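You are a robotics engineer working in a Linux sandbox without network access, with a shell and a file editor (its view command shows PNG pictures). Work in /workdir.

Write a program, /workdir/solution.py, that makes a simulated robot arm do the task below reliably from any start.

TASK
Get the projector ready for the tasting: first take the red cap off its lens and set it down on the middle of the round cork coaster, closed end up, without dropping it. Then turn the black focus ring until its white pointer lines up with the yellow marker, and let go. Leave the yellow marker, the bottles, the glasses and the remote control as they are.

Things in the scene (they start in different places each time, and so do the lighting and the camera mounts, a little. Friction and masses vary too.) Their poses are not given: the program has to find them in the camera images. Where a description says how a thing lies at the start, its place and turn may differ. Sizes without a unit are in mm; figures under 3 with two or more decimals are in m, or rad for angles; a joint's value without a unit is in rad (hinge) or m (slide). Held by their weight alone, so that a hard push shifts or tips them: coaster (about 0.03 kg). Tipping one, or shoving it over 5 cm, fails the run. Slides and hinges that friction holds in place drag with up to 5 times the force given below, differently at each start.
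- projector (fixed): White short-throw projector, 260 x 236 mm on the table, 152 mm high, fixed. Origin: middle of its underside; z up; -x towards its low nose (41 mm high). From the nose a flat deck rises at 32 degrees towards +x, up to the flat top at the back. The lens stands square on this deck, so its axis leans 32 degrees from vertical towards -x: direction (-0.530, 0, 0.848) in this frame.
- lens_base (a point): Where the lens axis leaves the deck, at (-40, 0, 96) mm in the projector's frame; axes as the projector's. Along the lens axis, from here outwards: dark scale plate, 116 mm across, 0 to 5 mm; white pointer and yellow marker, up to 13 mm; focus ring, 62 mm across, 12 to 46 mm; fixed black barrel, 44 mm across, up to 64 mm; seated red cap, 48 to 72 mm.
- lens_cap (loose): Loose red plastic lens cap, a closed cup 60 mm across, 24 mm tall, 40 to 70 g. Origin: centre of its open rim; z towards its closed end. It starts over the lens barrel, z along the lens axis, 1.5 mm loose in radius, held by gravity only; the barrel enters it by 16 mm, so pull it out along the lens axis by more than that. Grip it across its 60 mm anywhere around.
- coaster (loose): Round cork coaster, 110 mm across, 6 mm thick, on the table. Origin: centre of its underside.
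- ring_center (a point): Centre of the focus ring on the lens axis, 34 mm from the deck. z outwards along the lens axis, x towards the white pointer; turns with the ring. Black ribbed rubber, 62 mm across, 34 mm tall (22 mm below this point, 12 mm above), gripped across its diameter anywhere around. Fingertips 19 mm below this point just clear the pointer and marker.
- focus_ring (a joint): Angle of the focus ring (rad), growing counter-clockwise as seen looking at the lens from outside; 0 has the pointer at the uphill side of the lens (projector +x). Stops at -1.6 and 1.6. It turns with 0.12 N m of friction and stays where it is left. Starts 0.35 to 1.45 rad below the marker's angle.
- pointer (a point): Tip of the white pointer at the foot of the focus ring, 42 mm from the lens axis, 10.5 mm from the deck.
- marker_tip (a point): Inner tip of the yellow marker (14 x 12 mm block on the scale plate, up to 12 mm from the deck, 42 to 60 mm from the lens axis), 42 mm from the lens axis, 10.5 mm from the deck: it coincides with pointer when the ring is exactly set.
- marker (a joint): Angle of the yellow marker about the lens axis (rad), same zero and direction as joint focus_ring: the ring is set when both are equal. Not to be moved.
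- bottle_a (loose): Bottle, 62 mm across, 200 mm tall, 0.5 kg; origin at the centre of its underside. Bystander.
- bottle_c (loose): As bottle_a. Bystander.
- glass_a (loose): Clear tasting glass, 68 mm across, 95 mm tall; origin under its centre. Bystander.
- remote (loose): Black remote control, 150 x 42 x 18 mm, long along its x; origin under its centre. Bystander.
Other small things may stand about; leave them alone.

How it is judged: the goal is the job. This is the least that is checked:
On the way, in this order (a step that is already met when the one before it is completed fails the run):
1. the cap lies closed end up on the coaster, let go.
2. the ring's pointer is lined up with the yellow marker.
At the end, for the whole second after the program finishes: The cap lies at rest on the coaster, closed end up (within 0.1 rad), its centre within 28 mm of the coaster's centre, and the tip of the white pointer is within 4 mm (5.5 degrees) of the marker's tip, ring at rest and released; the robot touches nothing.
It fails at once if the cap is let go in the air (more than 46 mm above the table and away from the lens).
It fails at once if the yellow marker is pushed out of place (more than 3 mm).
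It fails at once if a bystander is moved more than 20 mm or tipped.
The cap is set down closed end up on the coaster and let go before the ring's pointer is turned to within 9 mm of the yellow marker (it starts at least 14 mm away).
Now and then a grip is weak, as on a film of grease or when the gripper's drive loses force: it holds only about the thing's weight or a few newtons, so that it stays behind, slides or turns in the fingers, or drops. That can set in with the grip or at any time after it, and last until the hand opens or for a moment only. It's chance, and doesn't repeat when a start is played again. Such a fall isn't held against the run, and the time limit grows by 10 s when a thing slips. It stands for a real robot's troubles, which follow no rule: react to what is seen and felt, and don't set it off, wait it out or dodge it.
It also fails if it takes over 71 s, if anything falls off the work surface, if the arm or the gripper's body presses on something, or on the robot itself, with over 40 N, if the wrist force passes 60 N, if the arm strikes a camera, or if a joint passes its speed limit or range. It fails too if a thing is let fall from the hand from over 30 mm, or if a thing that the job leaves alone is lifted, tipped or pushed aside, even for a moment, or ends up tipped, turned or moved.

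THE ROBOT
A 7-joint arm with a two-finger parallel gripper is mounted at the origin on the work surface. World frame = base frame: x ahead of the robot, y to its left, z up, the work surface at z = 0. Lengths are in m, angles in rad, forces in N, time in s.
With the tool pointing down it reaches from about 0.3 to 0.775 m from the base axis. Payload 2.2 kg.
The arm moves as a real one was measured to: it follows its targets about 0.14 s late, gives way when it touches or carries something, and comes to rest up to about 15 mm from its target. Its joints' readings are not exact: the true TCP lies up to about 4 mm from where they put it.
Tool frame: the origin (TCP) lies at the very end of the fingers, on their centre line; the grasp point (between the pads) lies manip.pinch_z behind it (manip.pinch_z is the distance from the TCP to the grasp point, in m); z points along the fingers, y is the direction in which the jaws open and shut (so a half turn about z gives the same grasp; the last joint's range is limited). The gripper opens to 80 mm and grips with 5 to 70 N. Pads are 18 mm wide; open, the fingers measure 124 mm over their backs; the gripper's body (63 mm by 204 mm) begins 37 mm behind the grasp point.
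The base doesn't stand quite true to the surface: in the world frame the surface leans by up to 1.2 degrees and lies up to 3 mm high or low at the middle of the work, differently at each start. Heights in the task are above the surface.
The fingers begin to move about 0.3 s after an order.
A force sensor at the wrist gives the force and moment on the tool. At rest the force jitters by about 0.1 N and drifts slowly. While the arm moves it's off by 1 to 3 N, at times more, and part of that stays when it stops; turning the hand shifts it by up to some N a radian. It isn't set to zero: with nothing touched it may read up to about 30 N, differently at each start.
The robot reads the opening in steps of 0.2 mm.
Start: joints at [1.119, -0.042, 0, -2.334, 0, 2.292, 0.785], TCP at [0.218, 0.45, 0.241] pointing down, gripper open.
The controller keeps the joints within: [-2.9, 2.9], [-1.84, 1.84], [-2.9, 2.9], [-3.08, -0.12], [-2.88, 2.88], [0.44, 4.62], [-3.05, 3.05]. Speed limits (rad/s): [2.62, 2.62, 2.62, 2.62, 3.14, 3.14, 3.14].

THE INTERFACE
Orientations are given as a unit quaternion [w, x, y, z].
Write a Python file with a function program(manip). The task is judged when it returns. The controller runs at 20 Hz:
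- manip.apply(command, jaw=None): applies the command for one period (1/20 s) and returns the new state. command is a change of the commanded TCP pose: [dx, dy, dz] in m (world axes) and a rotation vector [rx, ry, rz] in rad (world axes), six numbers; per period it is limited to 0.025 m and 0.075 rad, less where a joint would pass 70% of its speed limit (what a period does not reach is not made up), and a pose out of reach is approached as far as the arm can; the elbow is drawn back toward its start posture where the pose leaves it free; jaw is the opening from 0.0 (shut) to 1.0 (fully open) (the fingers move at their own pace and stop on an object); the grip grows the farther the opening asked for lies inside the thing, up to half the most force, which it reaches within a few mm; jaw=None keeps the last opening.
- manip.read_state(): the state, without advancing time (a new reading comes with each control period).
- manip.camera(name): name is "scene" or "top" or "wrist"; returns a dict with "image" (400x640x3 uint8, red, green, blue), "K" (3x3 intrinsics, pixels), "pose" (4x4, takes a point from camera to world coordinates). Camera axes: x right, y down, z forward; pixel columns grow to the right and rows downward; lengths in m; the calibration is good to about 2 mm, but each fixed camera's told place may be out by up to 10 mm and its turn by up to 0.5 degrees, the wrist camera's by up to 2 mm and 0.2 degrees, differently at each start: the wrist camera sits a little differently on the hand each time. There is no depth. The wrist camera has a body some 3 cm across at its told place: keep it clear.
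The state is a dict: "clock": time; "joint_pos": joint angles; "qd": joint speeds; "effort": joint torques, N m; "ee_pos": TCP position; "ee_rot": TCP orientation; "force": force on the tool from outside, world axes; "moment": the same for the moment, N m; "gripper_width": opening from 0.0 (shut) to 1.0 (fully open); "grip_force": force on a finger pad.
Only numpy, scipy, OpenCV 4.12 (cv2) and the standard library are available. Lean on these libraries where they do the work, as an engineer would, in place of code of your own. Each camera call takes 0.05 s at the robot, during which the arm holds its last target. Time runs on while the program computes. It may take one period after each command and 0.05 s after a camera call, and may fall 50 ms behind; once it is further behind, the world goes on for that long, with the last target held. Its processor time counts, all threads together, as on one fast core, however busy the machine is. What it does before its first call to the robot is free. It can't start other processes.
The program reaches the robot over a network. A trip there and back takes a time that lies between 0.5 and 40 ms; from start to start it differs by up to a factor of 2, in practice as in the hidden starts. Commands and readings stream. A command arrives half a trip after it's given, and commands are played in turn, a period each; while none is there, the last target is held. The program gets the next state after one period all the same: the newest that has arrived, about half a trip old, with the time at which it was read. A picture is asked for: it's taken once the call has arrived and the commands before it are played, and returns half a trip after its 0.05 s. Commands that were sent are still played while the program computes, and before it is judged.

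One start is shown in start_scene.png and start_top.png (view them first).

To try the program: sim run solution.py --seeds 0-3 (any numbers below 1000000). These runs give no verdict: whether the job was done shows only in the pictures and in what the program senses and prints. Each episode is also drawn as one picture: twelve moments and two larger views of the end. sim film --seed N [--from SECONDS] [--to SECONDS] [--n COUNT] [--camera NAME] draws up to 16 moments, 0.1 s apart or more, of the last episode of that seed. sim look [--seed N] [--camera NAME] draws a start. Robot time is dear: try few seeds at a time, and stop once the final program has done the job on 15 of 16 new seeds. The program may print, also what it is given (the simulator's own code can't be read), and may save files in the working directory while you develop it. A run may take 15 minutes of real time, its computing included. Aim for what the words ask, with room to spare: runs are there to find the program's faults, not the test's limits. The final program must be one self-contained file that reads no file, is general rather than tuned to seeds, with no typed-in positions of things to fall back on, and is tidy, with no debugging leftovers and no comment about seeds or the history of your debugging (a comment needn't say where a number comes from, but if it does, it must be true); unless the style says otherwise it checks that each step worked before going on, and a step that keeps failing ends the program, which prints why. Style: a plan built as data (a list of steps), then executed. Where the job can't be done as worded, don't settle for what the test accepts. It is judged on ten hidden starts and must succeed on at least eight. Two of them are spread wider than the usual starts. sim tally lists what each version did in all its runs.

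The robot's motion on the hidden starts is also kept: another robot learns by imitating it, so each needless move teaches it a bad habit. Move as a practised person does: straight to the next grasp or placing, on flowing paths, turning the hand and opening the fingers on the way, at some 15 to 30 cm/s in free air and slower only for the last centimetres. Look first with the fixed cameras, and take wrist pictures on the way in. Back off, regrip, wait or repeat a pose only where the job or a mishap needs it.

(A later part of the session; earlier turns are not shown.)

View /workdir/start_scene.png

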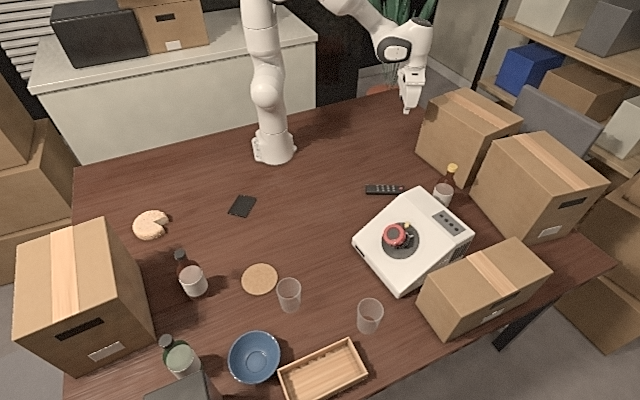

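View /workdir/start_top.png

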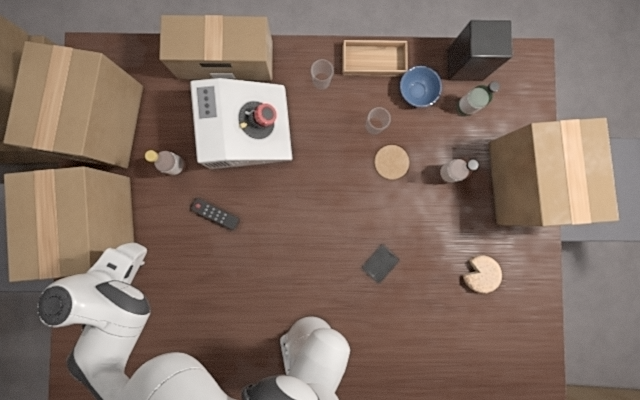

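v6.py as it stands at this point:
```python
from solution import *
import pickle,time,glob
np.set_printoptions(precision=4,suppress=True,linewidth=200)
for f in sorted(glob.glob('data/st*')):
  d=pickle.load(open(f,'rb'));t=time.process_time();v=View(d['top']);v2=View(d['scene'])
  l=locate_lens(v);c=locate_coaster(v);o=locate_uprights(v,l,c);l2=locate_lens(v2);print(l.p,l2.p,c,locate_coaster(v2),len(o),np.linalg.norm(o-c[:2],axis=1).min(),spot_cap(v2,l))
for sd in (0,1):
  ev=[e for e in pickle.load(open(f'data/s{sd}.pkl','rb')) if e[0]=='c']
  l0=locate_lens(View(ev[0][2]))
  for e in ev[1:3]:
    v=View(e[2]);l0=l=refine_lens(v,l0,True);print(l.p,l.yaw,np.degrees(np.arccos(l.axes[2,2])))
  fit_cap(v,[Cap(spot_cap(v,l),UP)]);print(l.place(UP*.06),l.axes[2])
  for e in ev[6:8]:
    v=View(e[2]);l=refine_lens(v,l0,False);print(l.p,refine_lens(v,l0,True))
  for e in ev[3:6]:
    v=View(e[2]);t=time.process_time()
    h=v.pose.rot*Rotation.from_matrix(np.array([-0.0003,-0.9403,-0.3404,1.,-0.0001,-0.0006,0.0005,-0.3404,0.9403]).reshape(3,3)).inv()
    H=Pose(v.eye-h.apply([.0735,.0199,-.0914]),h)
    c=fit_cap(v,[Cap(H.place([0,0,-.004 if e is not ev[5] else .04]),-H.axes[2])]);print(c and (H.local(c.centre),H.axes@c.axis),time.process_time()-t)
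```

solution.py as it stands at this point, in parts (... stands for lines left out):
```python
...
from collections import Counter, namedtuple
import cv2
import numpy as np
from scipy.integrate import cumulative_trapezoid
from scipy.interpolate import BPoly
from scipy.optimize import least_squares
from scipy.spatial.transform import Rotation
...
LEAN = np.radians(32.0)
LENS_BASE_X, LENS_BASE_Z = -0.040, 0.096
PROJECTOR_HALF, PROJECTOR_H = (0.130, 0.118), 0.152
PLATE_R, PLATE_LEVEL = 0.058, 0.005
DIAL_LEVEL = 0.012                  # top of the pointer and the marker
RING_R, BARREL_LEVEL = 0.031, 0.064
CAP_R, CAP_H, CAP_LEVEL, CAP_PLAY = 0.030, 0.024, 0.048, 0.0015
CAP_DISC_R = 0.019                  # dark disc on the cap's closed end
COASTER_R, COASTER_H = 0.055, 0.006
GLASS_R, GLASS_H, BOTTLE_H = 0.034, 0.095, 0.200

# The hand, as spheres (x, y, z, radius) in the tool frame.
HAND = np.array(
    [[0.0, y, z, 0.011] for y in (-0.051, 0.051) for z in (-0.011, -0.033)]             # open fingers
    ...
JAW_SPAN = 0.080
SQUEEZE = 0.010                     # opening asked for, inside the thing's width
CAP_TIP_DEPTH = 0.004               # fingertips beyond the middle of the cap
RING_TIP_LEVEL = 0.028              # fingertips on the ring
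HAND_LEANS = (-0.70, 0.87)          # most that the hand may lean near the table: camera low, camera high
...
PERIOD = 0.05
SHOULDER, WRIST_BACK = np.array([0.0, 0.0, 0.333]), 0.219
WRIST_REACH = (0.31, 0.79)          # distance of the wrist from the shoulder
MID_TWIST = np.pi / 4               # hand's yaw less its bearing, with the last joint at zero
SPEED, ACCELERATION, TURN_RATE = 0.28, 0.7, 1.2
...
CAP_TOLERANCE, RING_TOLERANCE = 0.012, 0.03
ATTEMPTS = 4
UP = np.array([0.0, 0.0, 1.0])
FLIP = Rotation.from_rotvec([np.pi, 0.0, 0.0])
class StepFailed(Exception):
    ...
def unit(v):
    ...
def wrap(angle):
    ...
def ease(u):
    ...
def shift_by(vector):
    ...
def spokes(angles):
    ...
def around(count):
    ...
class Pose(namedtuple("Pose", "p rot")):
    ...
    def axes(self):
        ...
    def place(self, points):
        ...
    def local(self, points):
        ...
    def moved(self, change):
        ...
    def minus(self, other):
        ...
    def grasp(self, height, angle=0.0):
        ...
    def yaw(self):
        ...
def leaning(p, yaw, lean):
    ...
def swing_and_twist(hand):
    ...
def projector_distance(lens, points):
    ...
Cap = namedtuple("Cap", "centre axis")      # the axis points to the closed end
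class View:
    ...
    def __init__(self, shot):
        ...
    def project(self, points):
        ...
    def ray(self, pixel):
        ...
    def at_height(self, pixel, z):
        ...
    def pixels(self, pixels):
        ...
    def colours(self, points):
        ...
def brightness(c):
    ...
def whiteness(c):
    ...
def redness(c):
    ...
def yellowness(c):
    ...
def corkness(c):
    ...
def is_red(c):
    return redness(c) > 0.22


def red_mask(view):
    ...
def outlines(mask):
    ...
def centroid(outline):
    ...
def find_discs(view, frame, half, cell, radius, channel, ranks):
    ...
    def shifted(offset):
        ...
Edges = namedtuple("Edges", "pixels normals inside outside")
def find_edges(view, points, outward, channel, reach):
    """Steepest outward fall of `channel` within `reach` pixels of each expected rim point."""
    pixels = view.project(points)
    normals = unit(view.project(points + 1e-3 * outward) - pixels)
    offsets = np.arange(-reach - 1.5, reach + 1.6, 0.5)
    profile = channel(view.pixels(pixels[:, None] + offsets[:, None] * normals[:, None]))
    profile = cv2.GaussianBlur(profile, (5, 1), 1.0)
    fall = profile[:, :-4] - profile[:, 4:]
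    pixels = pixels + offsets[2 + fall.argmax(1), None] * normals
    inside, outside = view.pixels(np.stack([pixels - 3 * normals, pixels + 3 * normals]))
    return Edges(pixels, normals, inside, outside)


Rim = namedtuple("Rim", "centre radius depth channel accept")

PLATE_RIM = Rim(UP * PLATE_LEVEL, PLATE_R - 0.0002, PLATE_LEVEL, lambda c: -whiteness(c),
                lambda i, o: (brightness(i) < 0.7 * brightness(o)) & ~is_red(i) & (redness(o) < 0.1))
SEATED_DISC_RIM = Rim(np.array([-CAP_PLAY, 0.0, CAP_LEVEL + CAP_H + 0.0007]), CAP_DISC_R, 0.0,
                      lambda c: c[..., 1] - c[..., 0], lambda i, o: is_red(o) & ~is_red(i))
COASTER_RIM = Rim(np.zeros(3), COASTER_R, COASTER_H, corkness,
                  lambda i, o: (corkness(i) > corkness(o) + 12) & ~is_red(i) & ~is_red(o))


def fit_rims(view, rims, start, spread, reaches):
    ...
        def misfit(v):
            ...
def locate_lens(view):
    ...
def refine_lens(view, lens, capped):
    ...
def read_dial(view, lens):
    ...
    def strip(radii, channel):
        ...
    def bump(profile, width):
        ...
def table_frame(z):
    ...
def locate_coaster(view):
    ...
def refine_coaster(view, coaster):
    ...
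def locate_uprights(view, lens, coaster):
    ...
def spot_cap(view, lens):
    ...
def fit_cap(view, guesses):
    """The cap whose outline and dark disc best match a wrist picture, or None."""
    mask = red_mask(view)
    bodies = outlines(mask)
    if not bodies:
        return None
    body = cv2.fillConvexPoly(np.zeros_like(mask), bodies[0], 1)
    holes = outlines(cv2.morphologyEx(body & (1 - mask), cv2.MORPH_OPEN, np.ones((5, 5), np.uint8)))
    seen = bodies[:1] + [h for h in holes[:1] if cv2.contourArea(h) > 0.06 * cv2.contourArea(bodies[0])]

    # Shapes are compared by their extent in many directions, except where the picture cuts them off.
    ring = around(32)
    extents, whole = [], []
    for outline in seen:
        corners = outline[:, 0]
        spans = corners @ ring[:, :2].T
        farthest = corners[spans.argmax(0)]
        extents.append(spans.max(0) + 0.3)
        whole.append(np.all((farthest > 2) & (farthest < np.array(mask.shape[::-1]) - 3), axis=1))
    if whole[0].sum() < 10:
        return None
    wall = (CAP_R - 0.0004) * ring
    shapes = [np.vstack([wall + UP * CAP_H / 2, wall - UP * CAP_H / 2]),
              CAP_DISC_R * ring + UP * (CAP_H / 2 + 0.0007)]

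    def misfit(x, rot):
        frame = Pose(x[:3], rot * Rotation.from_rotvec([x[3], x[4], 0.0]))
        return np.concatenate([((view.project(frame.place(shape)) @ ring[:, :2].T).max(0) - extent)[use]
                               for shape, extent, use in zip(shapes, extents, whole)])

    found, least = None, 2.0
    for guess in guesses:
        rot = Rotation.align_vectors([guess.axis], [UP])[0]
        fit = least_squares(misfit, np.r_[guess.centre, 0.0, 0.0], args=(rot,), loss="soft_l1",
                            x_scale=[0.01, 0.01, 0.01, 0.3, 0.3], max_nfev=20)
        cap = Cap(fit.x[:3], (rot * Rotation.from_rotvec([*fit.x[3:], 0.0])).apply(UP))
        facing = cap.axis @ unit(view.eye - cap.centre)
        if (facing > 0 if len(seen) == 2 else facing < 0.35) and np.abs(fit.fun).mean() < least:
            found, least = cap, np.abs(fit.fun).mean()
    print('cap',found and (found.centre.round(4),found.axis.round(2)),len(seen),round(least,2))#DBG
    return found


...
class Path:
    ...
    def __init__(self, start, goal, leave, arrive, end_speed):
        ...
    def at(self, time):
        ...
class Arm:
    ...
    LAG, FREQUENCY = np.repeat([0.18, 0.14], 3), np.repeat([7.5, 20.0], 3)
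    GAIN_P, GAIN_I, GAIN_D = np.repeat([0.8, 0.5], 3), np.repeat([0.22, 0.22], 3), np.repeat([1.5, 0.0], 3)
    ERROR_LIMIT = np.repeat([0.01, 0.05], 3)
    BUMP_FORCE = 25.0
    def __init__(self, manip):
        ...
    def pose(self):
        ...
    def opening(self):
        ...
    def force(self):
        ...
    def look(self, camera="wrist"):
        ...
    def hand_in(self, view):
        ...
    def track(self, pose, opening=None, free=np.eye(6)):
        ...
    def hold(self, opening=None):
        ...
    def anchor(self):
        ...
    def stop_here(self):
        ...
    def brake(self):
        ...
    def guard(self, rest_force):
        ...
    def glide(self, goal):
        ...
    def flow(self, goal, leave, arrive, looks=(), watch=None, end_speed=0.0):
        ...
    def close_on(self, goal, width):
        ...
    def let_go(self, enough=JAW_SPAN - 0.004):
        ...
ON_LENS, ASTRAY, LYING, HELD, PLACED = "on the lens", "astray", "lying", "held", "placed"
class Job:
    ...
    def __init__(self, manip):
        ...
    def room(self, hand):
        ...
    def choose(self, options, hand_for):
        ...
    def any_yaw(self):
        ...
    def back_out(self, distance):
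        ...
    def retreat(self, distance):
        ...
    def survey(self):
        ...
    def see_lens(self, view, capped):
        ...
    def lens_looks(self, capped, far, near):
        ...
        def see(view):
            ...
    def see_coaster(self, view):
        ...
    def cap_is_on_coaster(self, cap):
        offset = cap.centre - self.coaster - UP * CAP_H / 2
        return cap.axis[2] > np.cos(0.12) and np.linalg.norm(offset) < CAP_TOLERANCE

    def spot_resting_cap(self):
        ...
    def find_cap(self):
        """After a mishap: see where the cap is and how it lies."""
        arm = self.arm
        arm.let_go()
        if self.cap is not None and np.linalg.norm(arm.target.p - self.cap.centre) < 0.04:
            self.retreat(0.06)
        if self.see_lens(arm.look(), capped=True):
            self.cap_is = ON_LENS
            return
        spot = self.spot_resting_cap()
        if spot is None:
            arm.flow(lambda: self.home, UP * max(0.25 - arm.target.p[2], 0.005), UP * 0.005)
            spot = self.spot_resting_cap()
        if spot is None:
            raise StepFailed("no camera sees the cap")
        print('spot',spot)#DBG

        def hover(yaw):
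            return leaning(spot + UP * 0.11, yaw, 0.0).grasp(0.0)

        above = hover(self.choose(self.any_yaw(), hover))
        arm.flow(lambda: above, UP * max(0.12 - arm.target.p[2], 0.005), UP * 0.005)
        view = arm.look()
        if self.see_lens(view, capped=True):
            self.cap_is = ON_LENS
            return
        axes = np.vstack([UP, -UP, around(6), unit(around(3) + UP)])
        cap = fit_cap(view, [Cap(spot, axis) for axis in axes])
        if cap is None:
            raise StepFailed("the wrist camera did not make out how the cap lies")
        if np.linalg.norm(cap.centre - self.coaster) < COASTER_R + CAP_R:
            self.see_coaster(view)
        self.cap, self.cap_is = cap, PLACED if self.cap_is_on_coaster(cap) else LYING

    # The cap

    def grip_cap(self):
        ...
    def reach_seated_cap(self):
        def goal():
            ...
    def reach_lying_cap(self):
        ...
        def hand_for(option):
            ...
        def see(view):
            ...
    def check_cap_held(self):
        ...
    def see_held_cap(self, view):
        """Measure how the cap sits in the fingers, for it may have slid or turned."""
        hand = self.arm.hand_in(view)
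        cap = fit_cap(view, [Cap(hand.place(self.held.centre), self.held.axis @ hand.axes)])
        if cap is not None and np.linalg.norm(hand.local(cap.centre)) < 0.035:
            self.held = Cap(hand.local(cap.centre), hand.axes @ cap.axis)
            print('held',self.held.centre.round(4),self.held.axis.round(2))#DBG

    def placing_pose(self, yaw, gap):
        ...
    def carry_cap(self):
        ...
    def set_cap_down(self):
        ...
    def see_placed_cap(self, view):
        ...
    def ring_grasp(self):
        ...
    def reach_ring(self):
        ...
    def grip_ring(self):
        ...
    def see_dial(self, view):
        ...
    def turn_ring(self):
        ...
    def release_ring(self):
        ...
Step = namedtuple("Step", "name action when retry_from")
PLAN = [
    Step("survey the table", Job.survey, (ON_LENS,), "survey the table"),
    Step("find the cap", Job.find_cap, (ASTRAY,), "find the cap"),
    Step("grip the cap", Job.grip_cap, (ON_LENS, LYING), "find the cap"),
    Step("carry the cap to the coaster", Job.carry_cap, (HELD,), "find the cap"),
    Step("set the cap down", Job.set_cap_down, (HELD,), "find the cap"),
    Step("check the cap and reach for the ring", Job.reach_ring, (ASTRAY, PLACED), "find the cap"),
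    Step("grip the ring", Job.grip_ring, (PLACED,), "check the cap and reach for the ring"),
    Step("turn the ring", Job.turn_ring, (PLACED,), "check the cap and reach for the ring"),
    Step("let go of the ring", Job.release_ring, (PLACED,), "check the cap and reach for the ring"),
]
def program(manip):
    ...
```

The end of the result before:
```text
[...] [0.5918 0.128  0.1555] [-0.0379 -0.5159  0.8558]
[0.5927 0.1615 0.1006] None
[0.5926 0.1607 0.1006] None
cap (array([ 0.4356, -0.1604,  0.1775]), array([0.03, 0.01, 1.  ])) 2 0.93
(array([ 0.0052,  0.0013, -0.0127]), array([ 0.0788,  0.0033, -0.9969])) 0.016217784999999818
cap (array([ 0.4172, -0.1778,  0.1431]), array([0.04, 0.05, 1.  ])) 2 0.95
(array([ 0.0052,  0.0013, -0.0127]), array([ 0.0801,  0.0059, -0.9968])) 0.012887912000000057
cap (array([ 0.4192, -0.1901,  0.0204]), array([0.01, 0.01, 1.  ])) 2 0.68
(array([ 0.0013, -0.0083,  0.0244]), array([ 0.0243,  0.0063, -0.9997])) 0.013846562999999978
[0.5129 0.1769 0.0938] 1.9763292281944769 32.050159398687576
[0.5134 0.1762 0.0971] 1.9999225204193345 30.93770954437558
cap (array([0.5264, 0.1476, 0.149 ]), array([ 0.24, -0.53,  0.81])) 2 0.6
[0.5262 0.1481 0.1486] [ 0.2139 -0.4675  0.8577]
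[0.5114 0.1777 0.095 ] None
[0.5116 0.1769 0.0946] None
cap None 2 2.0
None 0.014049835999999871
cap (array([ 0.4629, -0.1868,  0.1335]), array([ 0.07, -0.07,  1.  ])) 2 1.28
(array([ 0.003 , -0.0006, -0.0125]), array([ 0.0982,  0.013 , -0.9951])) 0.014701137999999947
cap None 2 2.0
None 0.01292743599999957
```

```bash
cd /workdir; python3 v5.py | grep cap; cat > v7.py <<'E'
from solution import *
import pickle,glob
np.set_printoptions(precision=2,suppress=True,linewidth=200)
ring=around(32)
for sd in (0,1):
  ev=[e for e in pickle.load(open(f'data/s{sd}.pkl','rb')) if e[0]=='c']
  ee=[e for e in pickle.load(open(f'data/e{sd}.pkl','rb')) if e[0]=='c']
  l0=locate_lens(View(ev[0][2]));l0=refine_lens(View(ev[2][2]),l0,True);obs=[]
  for e in ee[3:8]+ev[2:3]:
    v=View(e[2]);mask=red_mask(v);b=outlines(mask)[0];body=cv2.fillConvexPoly(np.zeros_like(mask),b,1)
    h=outlines(cv2.morphologyEx(body&(1-mask),cv2.MORPH_OPEN,np.ones((5,5),'u1')))[0]
    obs.append((v,[(o[:,0]@ring[:,:2].T).max(0)+.3 for o in (b,h)]))
  def f(x):
    fr=leaning(x[:3],x[3],LEAN);out=[]
    sh=[np.vstack([ring*x[4]+UP*.012,ring*x[5]-UP*.012]),ring*x[6]+UP*x[7]]
    for v,ex in obs:
      for s_,e in zip(sh,ex):out.append((v.project(fr.place(s_))@ring[:,:2].T).max(0)-e)
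    return np.concatenate(out)
  r=least_squares(f,np.r_[l0.place(UP*.06),l0.yaw,.03,.03,.019,.012],loss='soft_l1',x_scale=.01);print(r.x*1e3,abs(r.fun).mean(),leaning(r.x[:3],r.x[3],LEAN).place([.0015,0,-.06])*1e3)
L=[]
for e in ev[3:6]:
    v=View(e[2]);L.append(np.vstack([e[2]['image'][...,::-1],np.dstack([red_mask(v)*255]*3)]))
M=[]
for f in sorted(glob.glob('data/st*')):
  d=pickle.load(open(f,'rb'));v=View(d['top']);l=locate_lens(v);c=locate_coaster(v);im=d['top']['image'][...,::-1].copy()
  for u in locate_uprights(v,l,c):cv2.circle(im,tuple(np.int32(v.project(np.r_[u,.095]))),11,(0,255,0))
  M.append(im[40:300])
cv2.imwrite('t.png',np.vstack([np.hstack(L)]+[np.hstack(M[i:i+3]) for i in range(0,12,3)]))
E
python3 v7.py
```

View /workdir/t.png

```text
cap [593.91 160.99 100.65] [86.16 32.89] [57.63 19.86 72.92] 0.32974164470580164
cap [512.67 177.43  94.41] [114.74  32.53] [57.68 19.91 73.17] 0.2801196098850236
[ 591.7   127.25  151.5  1516.59   29.95   30.54   18.81   13.98] 0.8664364099659266 [593.5  160.27 101.42]
[ 526.73  147.03  146.94 2006.98   29.49   30.48   18.77   13.48] 0.6226457366761146 [512.76 177.    96.85]
```

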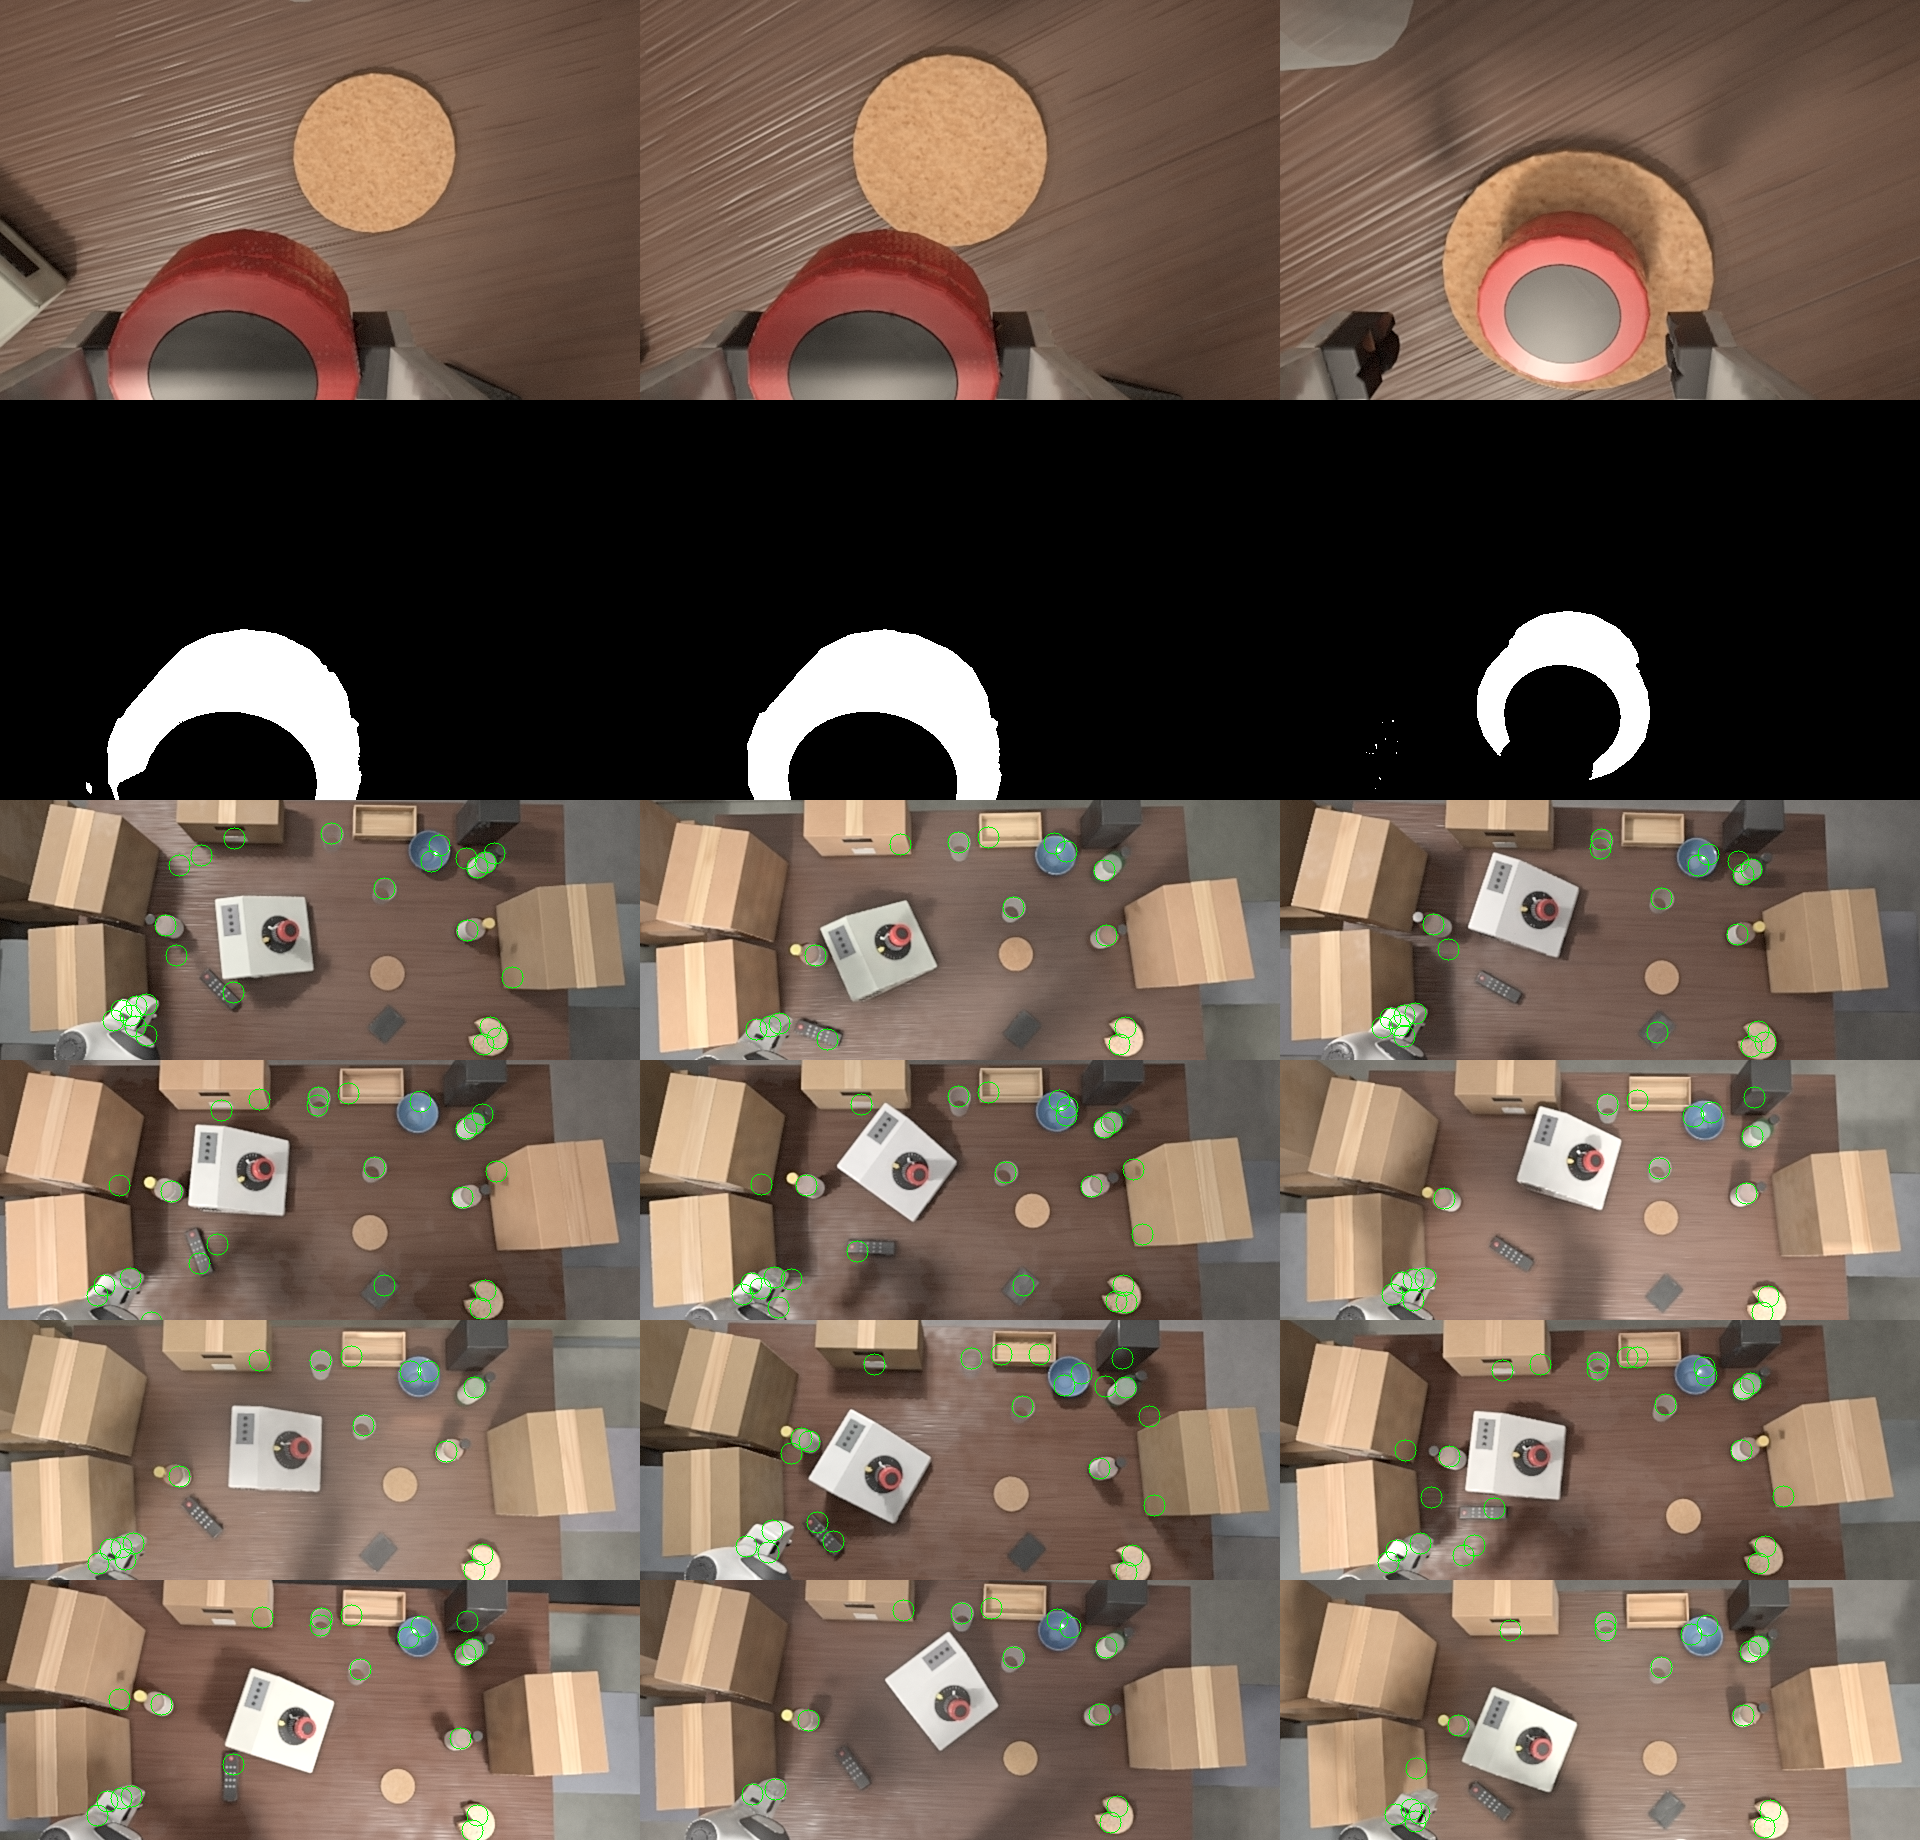

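```bash
cd /workdir; cat > ed.py <<'E'
s=open('solution.py').read()
def sub(a,b):
    global s
    assert s.count(a)==1,(s.count(a),a)
    s=s.replace(a,b)
def cut(a,b,new):
    global s
    i=s.index(a);j=s.index(b,i) if b else len(s)
    s=s[:i]+new+s[j:]
def save(): open('solution.py','w').write(s)
E
cat > edit.py <<'E'
from ed import *
sub("CAP_DISC_R = 0.019                  # dark disc on the cap's closed end","CAP_DISC_R, CAP_DISC_H = 0.020, 0.001   # dark disc on the cap's closed end")
sub("CAP_H + 0.0007]), CAP_DISC_R","CAP_H + CAP_DISC_H]), CAP_DISC_R")
sub("    return redness(c) > 0.22","    return redness(c) > np.minimum(0.22, 40 / (c[..., 0] + 20))      # the second bound admits glare")
sub('''    body = cv2.fillConvexPoly(np.zeros_like(mask), bodies[0], 1)
''','''    middle, radius = cv2.minEnclosingCircle(bodies[0])
    hull = cv2.convexHull(np.vstack([part for part in bodies if np.linalg.norm(centroid(part) - middle) < 1.5 * radius
                                     and cv2.contourArea(part) > 0.1 * cv2.contourArea(bodies[0])]))
    body = cv2.fillConvexPoly(np.zeros_like(mask), hull, 1)
''')
sub("seen = bodies[:1] + [h for h in holes[:1] if cv2.contourArea(h) > 0.06 * cv2.contourArea(bodies[0])]","seen = [hull] + [h for h in holes[:1] if cv2.contourArea(h) > 0.06 * cv2.contourArea(hull)]")
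sub("    for outline in seen:\n","    for outline, bleed in zip(seen, (-0.3, 2.0)):       # red bleeds into its surroundings (pixels)\n")
sub("spans.max(0) + 0.3","spans.max(0) + bleed")
sub("(CAP_H / 2 + 0.0007)","(CAP_H / 2 + CAP_DISC_H)")
sub('''        fit = least_squares(misfit, np.r_[guess.centre, 0.0, 0.0], args=(rot,), loss="soft_l1",
                            x_scale=[0.01, 0.01, 0.01, 0.3, 0.3], max_nfev=20)
''','''        x = np.r_[guess.centre, 0.0, 0.0]
        for loss, scale in (("soft_l1", 5.0), ("cauchy", 1.0)):
            fit = least_squares(misfit, x, args=(rot,), loss=loss, f_scale=scale, ftol=1e-3,
                                x_scale=[0.01, 0.01, 0.01, 0.3, 0.3], max_nfev=12)
            x = fit.x
        miss = np.minimum(np.abs(fit.fun), 4.0).mean()
''')
sub("and np.abs(fit.fun).mean() < least:\n            found, least = cap, np.abs(fit.fun).mean()","and miss < least:\n            found, least = cap, miss")
sub("found, least = None, 2.0","found, least = None, 2.2")
sub("np.cos(0.12) and","np.cos(0.4) and")
sub('''        if cap is not None and np.linalg.norm(hand.local(cap.centre)) < 0.035:
            self.held = Cap(hand.local(cap.centre), hand.axes @ cap.axis)
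            print('held',self.held.centre.round(4),self.held.axis.round(2))#DBG
''','''        if cap is None:
            return
        held = Cap(hand.local(cap.centre), hand.axes @ cap.axis)
        print('held',held.centre.round(4),held.axis.round(2))#DBG
        slid = np.linalg.norm(held.centre - self.held.centre)
        if slid < 0.035 and (slid > 0.005 or held.axis @ self.held.axis < np.cos(0.2)):
            self.held = held
''')
save()
E
python3 edit.py; python3 v6.py | tail -26
```

```text
[ 0.5387 -0.0035  0.096 ] [0.5419 0.0034 0.096 ] [ 0.376 -0.228  0.006] [ 0.38  -0.22   0.006] 13 0.2641514716975849 [ 0.5393 -0.0285  0.1752]
[0.4257 0.193  0.096 ] [0.4284 0.1857 0.096 ] [ 0.392 -0.2    0.006] [ 0.396 -0.208  0.006] 17 0.27191175038971743 [0.4396 0.1462 0.1601]
[0.5941 0.1611 0.0985] 1.5061433782938016 32.72778594177674
[0.5941 0.1612 0.1   ] 1.5046606026926324 32.823040421169225
cap (array([0.5918, 0.1277, 0.153 ]), array([-0.05, -0.58,  0.81])) 2 0.55
[0.5919 0.1287 0.1504] [-0.0358 -0.5409  0.8403]
[0.5928 0.1611 0.1006] None
[0.5928 0.1605 0.1005] None
cap (array([ 0.4346, -0.1608,  0.1757]), array([ 0.02, -0.03,  1.  ])) 2 1.0
(array([ 0.0042,  0.0007, -0.011 ]), array([ 0.0453,  0.0219, -0.9987])) 0.015491471000000256
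cap (array([ 0.4161, -0.1782,  0.1414]), array([0.03, 0.01, 1.  ])) 2 1.01
(array([ 0.0042,  0.0007, -0.0111]), array([ 0.0469,  0.0245, -0.9986])) 0.01433310100000007
cap (array([ 0.4186, -0.1905,  0.0192]), array([ 0.01, -0.  ,  1.  ])) 2 0.56
(array([ 0.0006, -0.0087,  0.0256]), array([ 0.0133,  0.0105, -0.9999])) 0.015874566000000367
[0.5128 0.1771 0.0931] 2.0081962376718696 32.10139932167279
[0.5129 0.1773 0.0941] 2.0016034337235844 32.31566391050098
cap (array([0.5264, 0.1476, 0.1471]), array([ 0.24, -0.52,  0.82])) 2 0.56
[0.5263 0.1482 0.1448] [ 0.2232 -0.4857  0.8451]
[0.5116 0.1775 0.095 ] None
[0.5119 0.1767 0.0949] None
cap (array([ 0.4725, -0.1591,  0.1786]), array([ 0.03, -0.09,  1.  ])) 2 0.88
(array([ 0.0022, -0.001 , -0.0116]), array([ 0.0815,  0.013 , -0.9966])) 0.014580550999999886
cap (array([ 0.4622, -0.1862,  0.1322]), array([ 0.05, -0.06,  1.  ])) 2 0.81
(array([ 0.0022, -0.0009, -0.0112]), array([ 0.0713,  0.0156, -0.9973])) 0.012927971999999954
cap (array([ 0.4779, -0.2112,  0.0182]), array([ 0.04, -0.02,  1.  ])) 2 1.31
(array([-0.0078,  0.0069,  0.0276]), array([ 0.0522, -0.0178, -0.9985])) 0.013429869999999955
```

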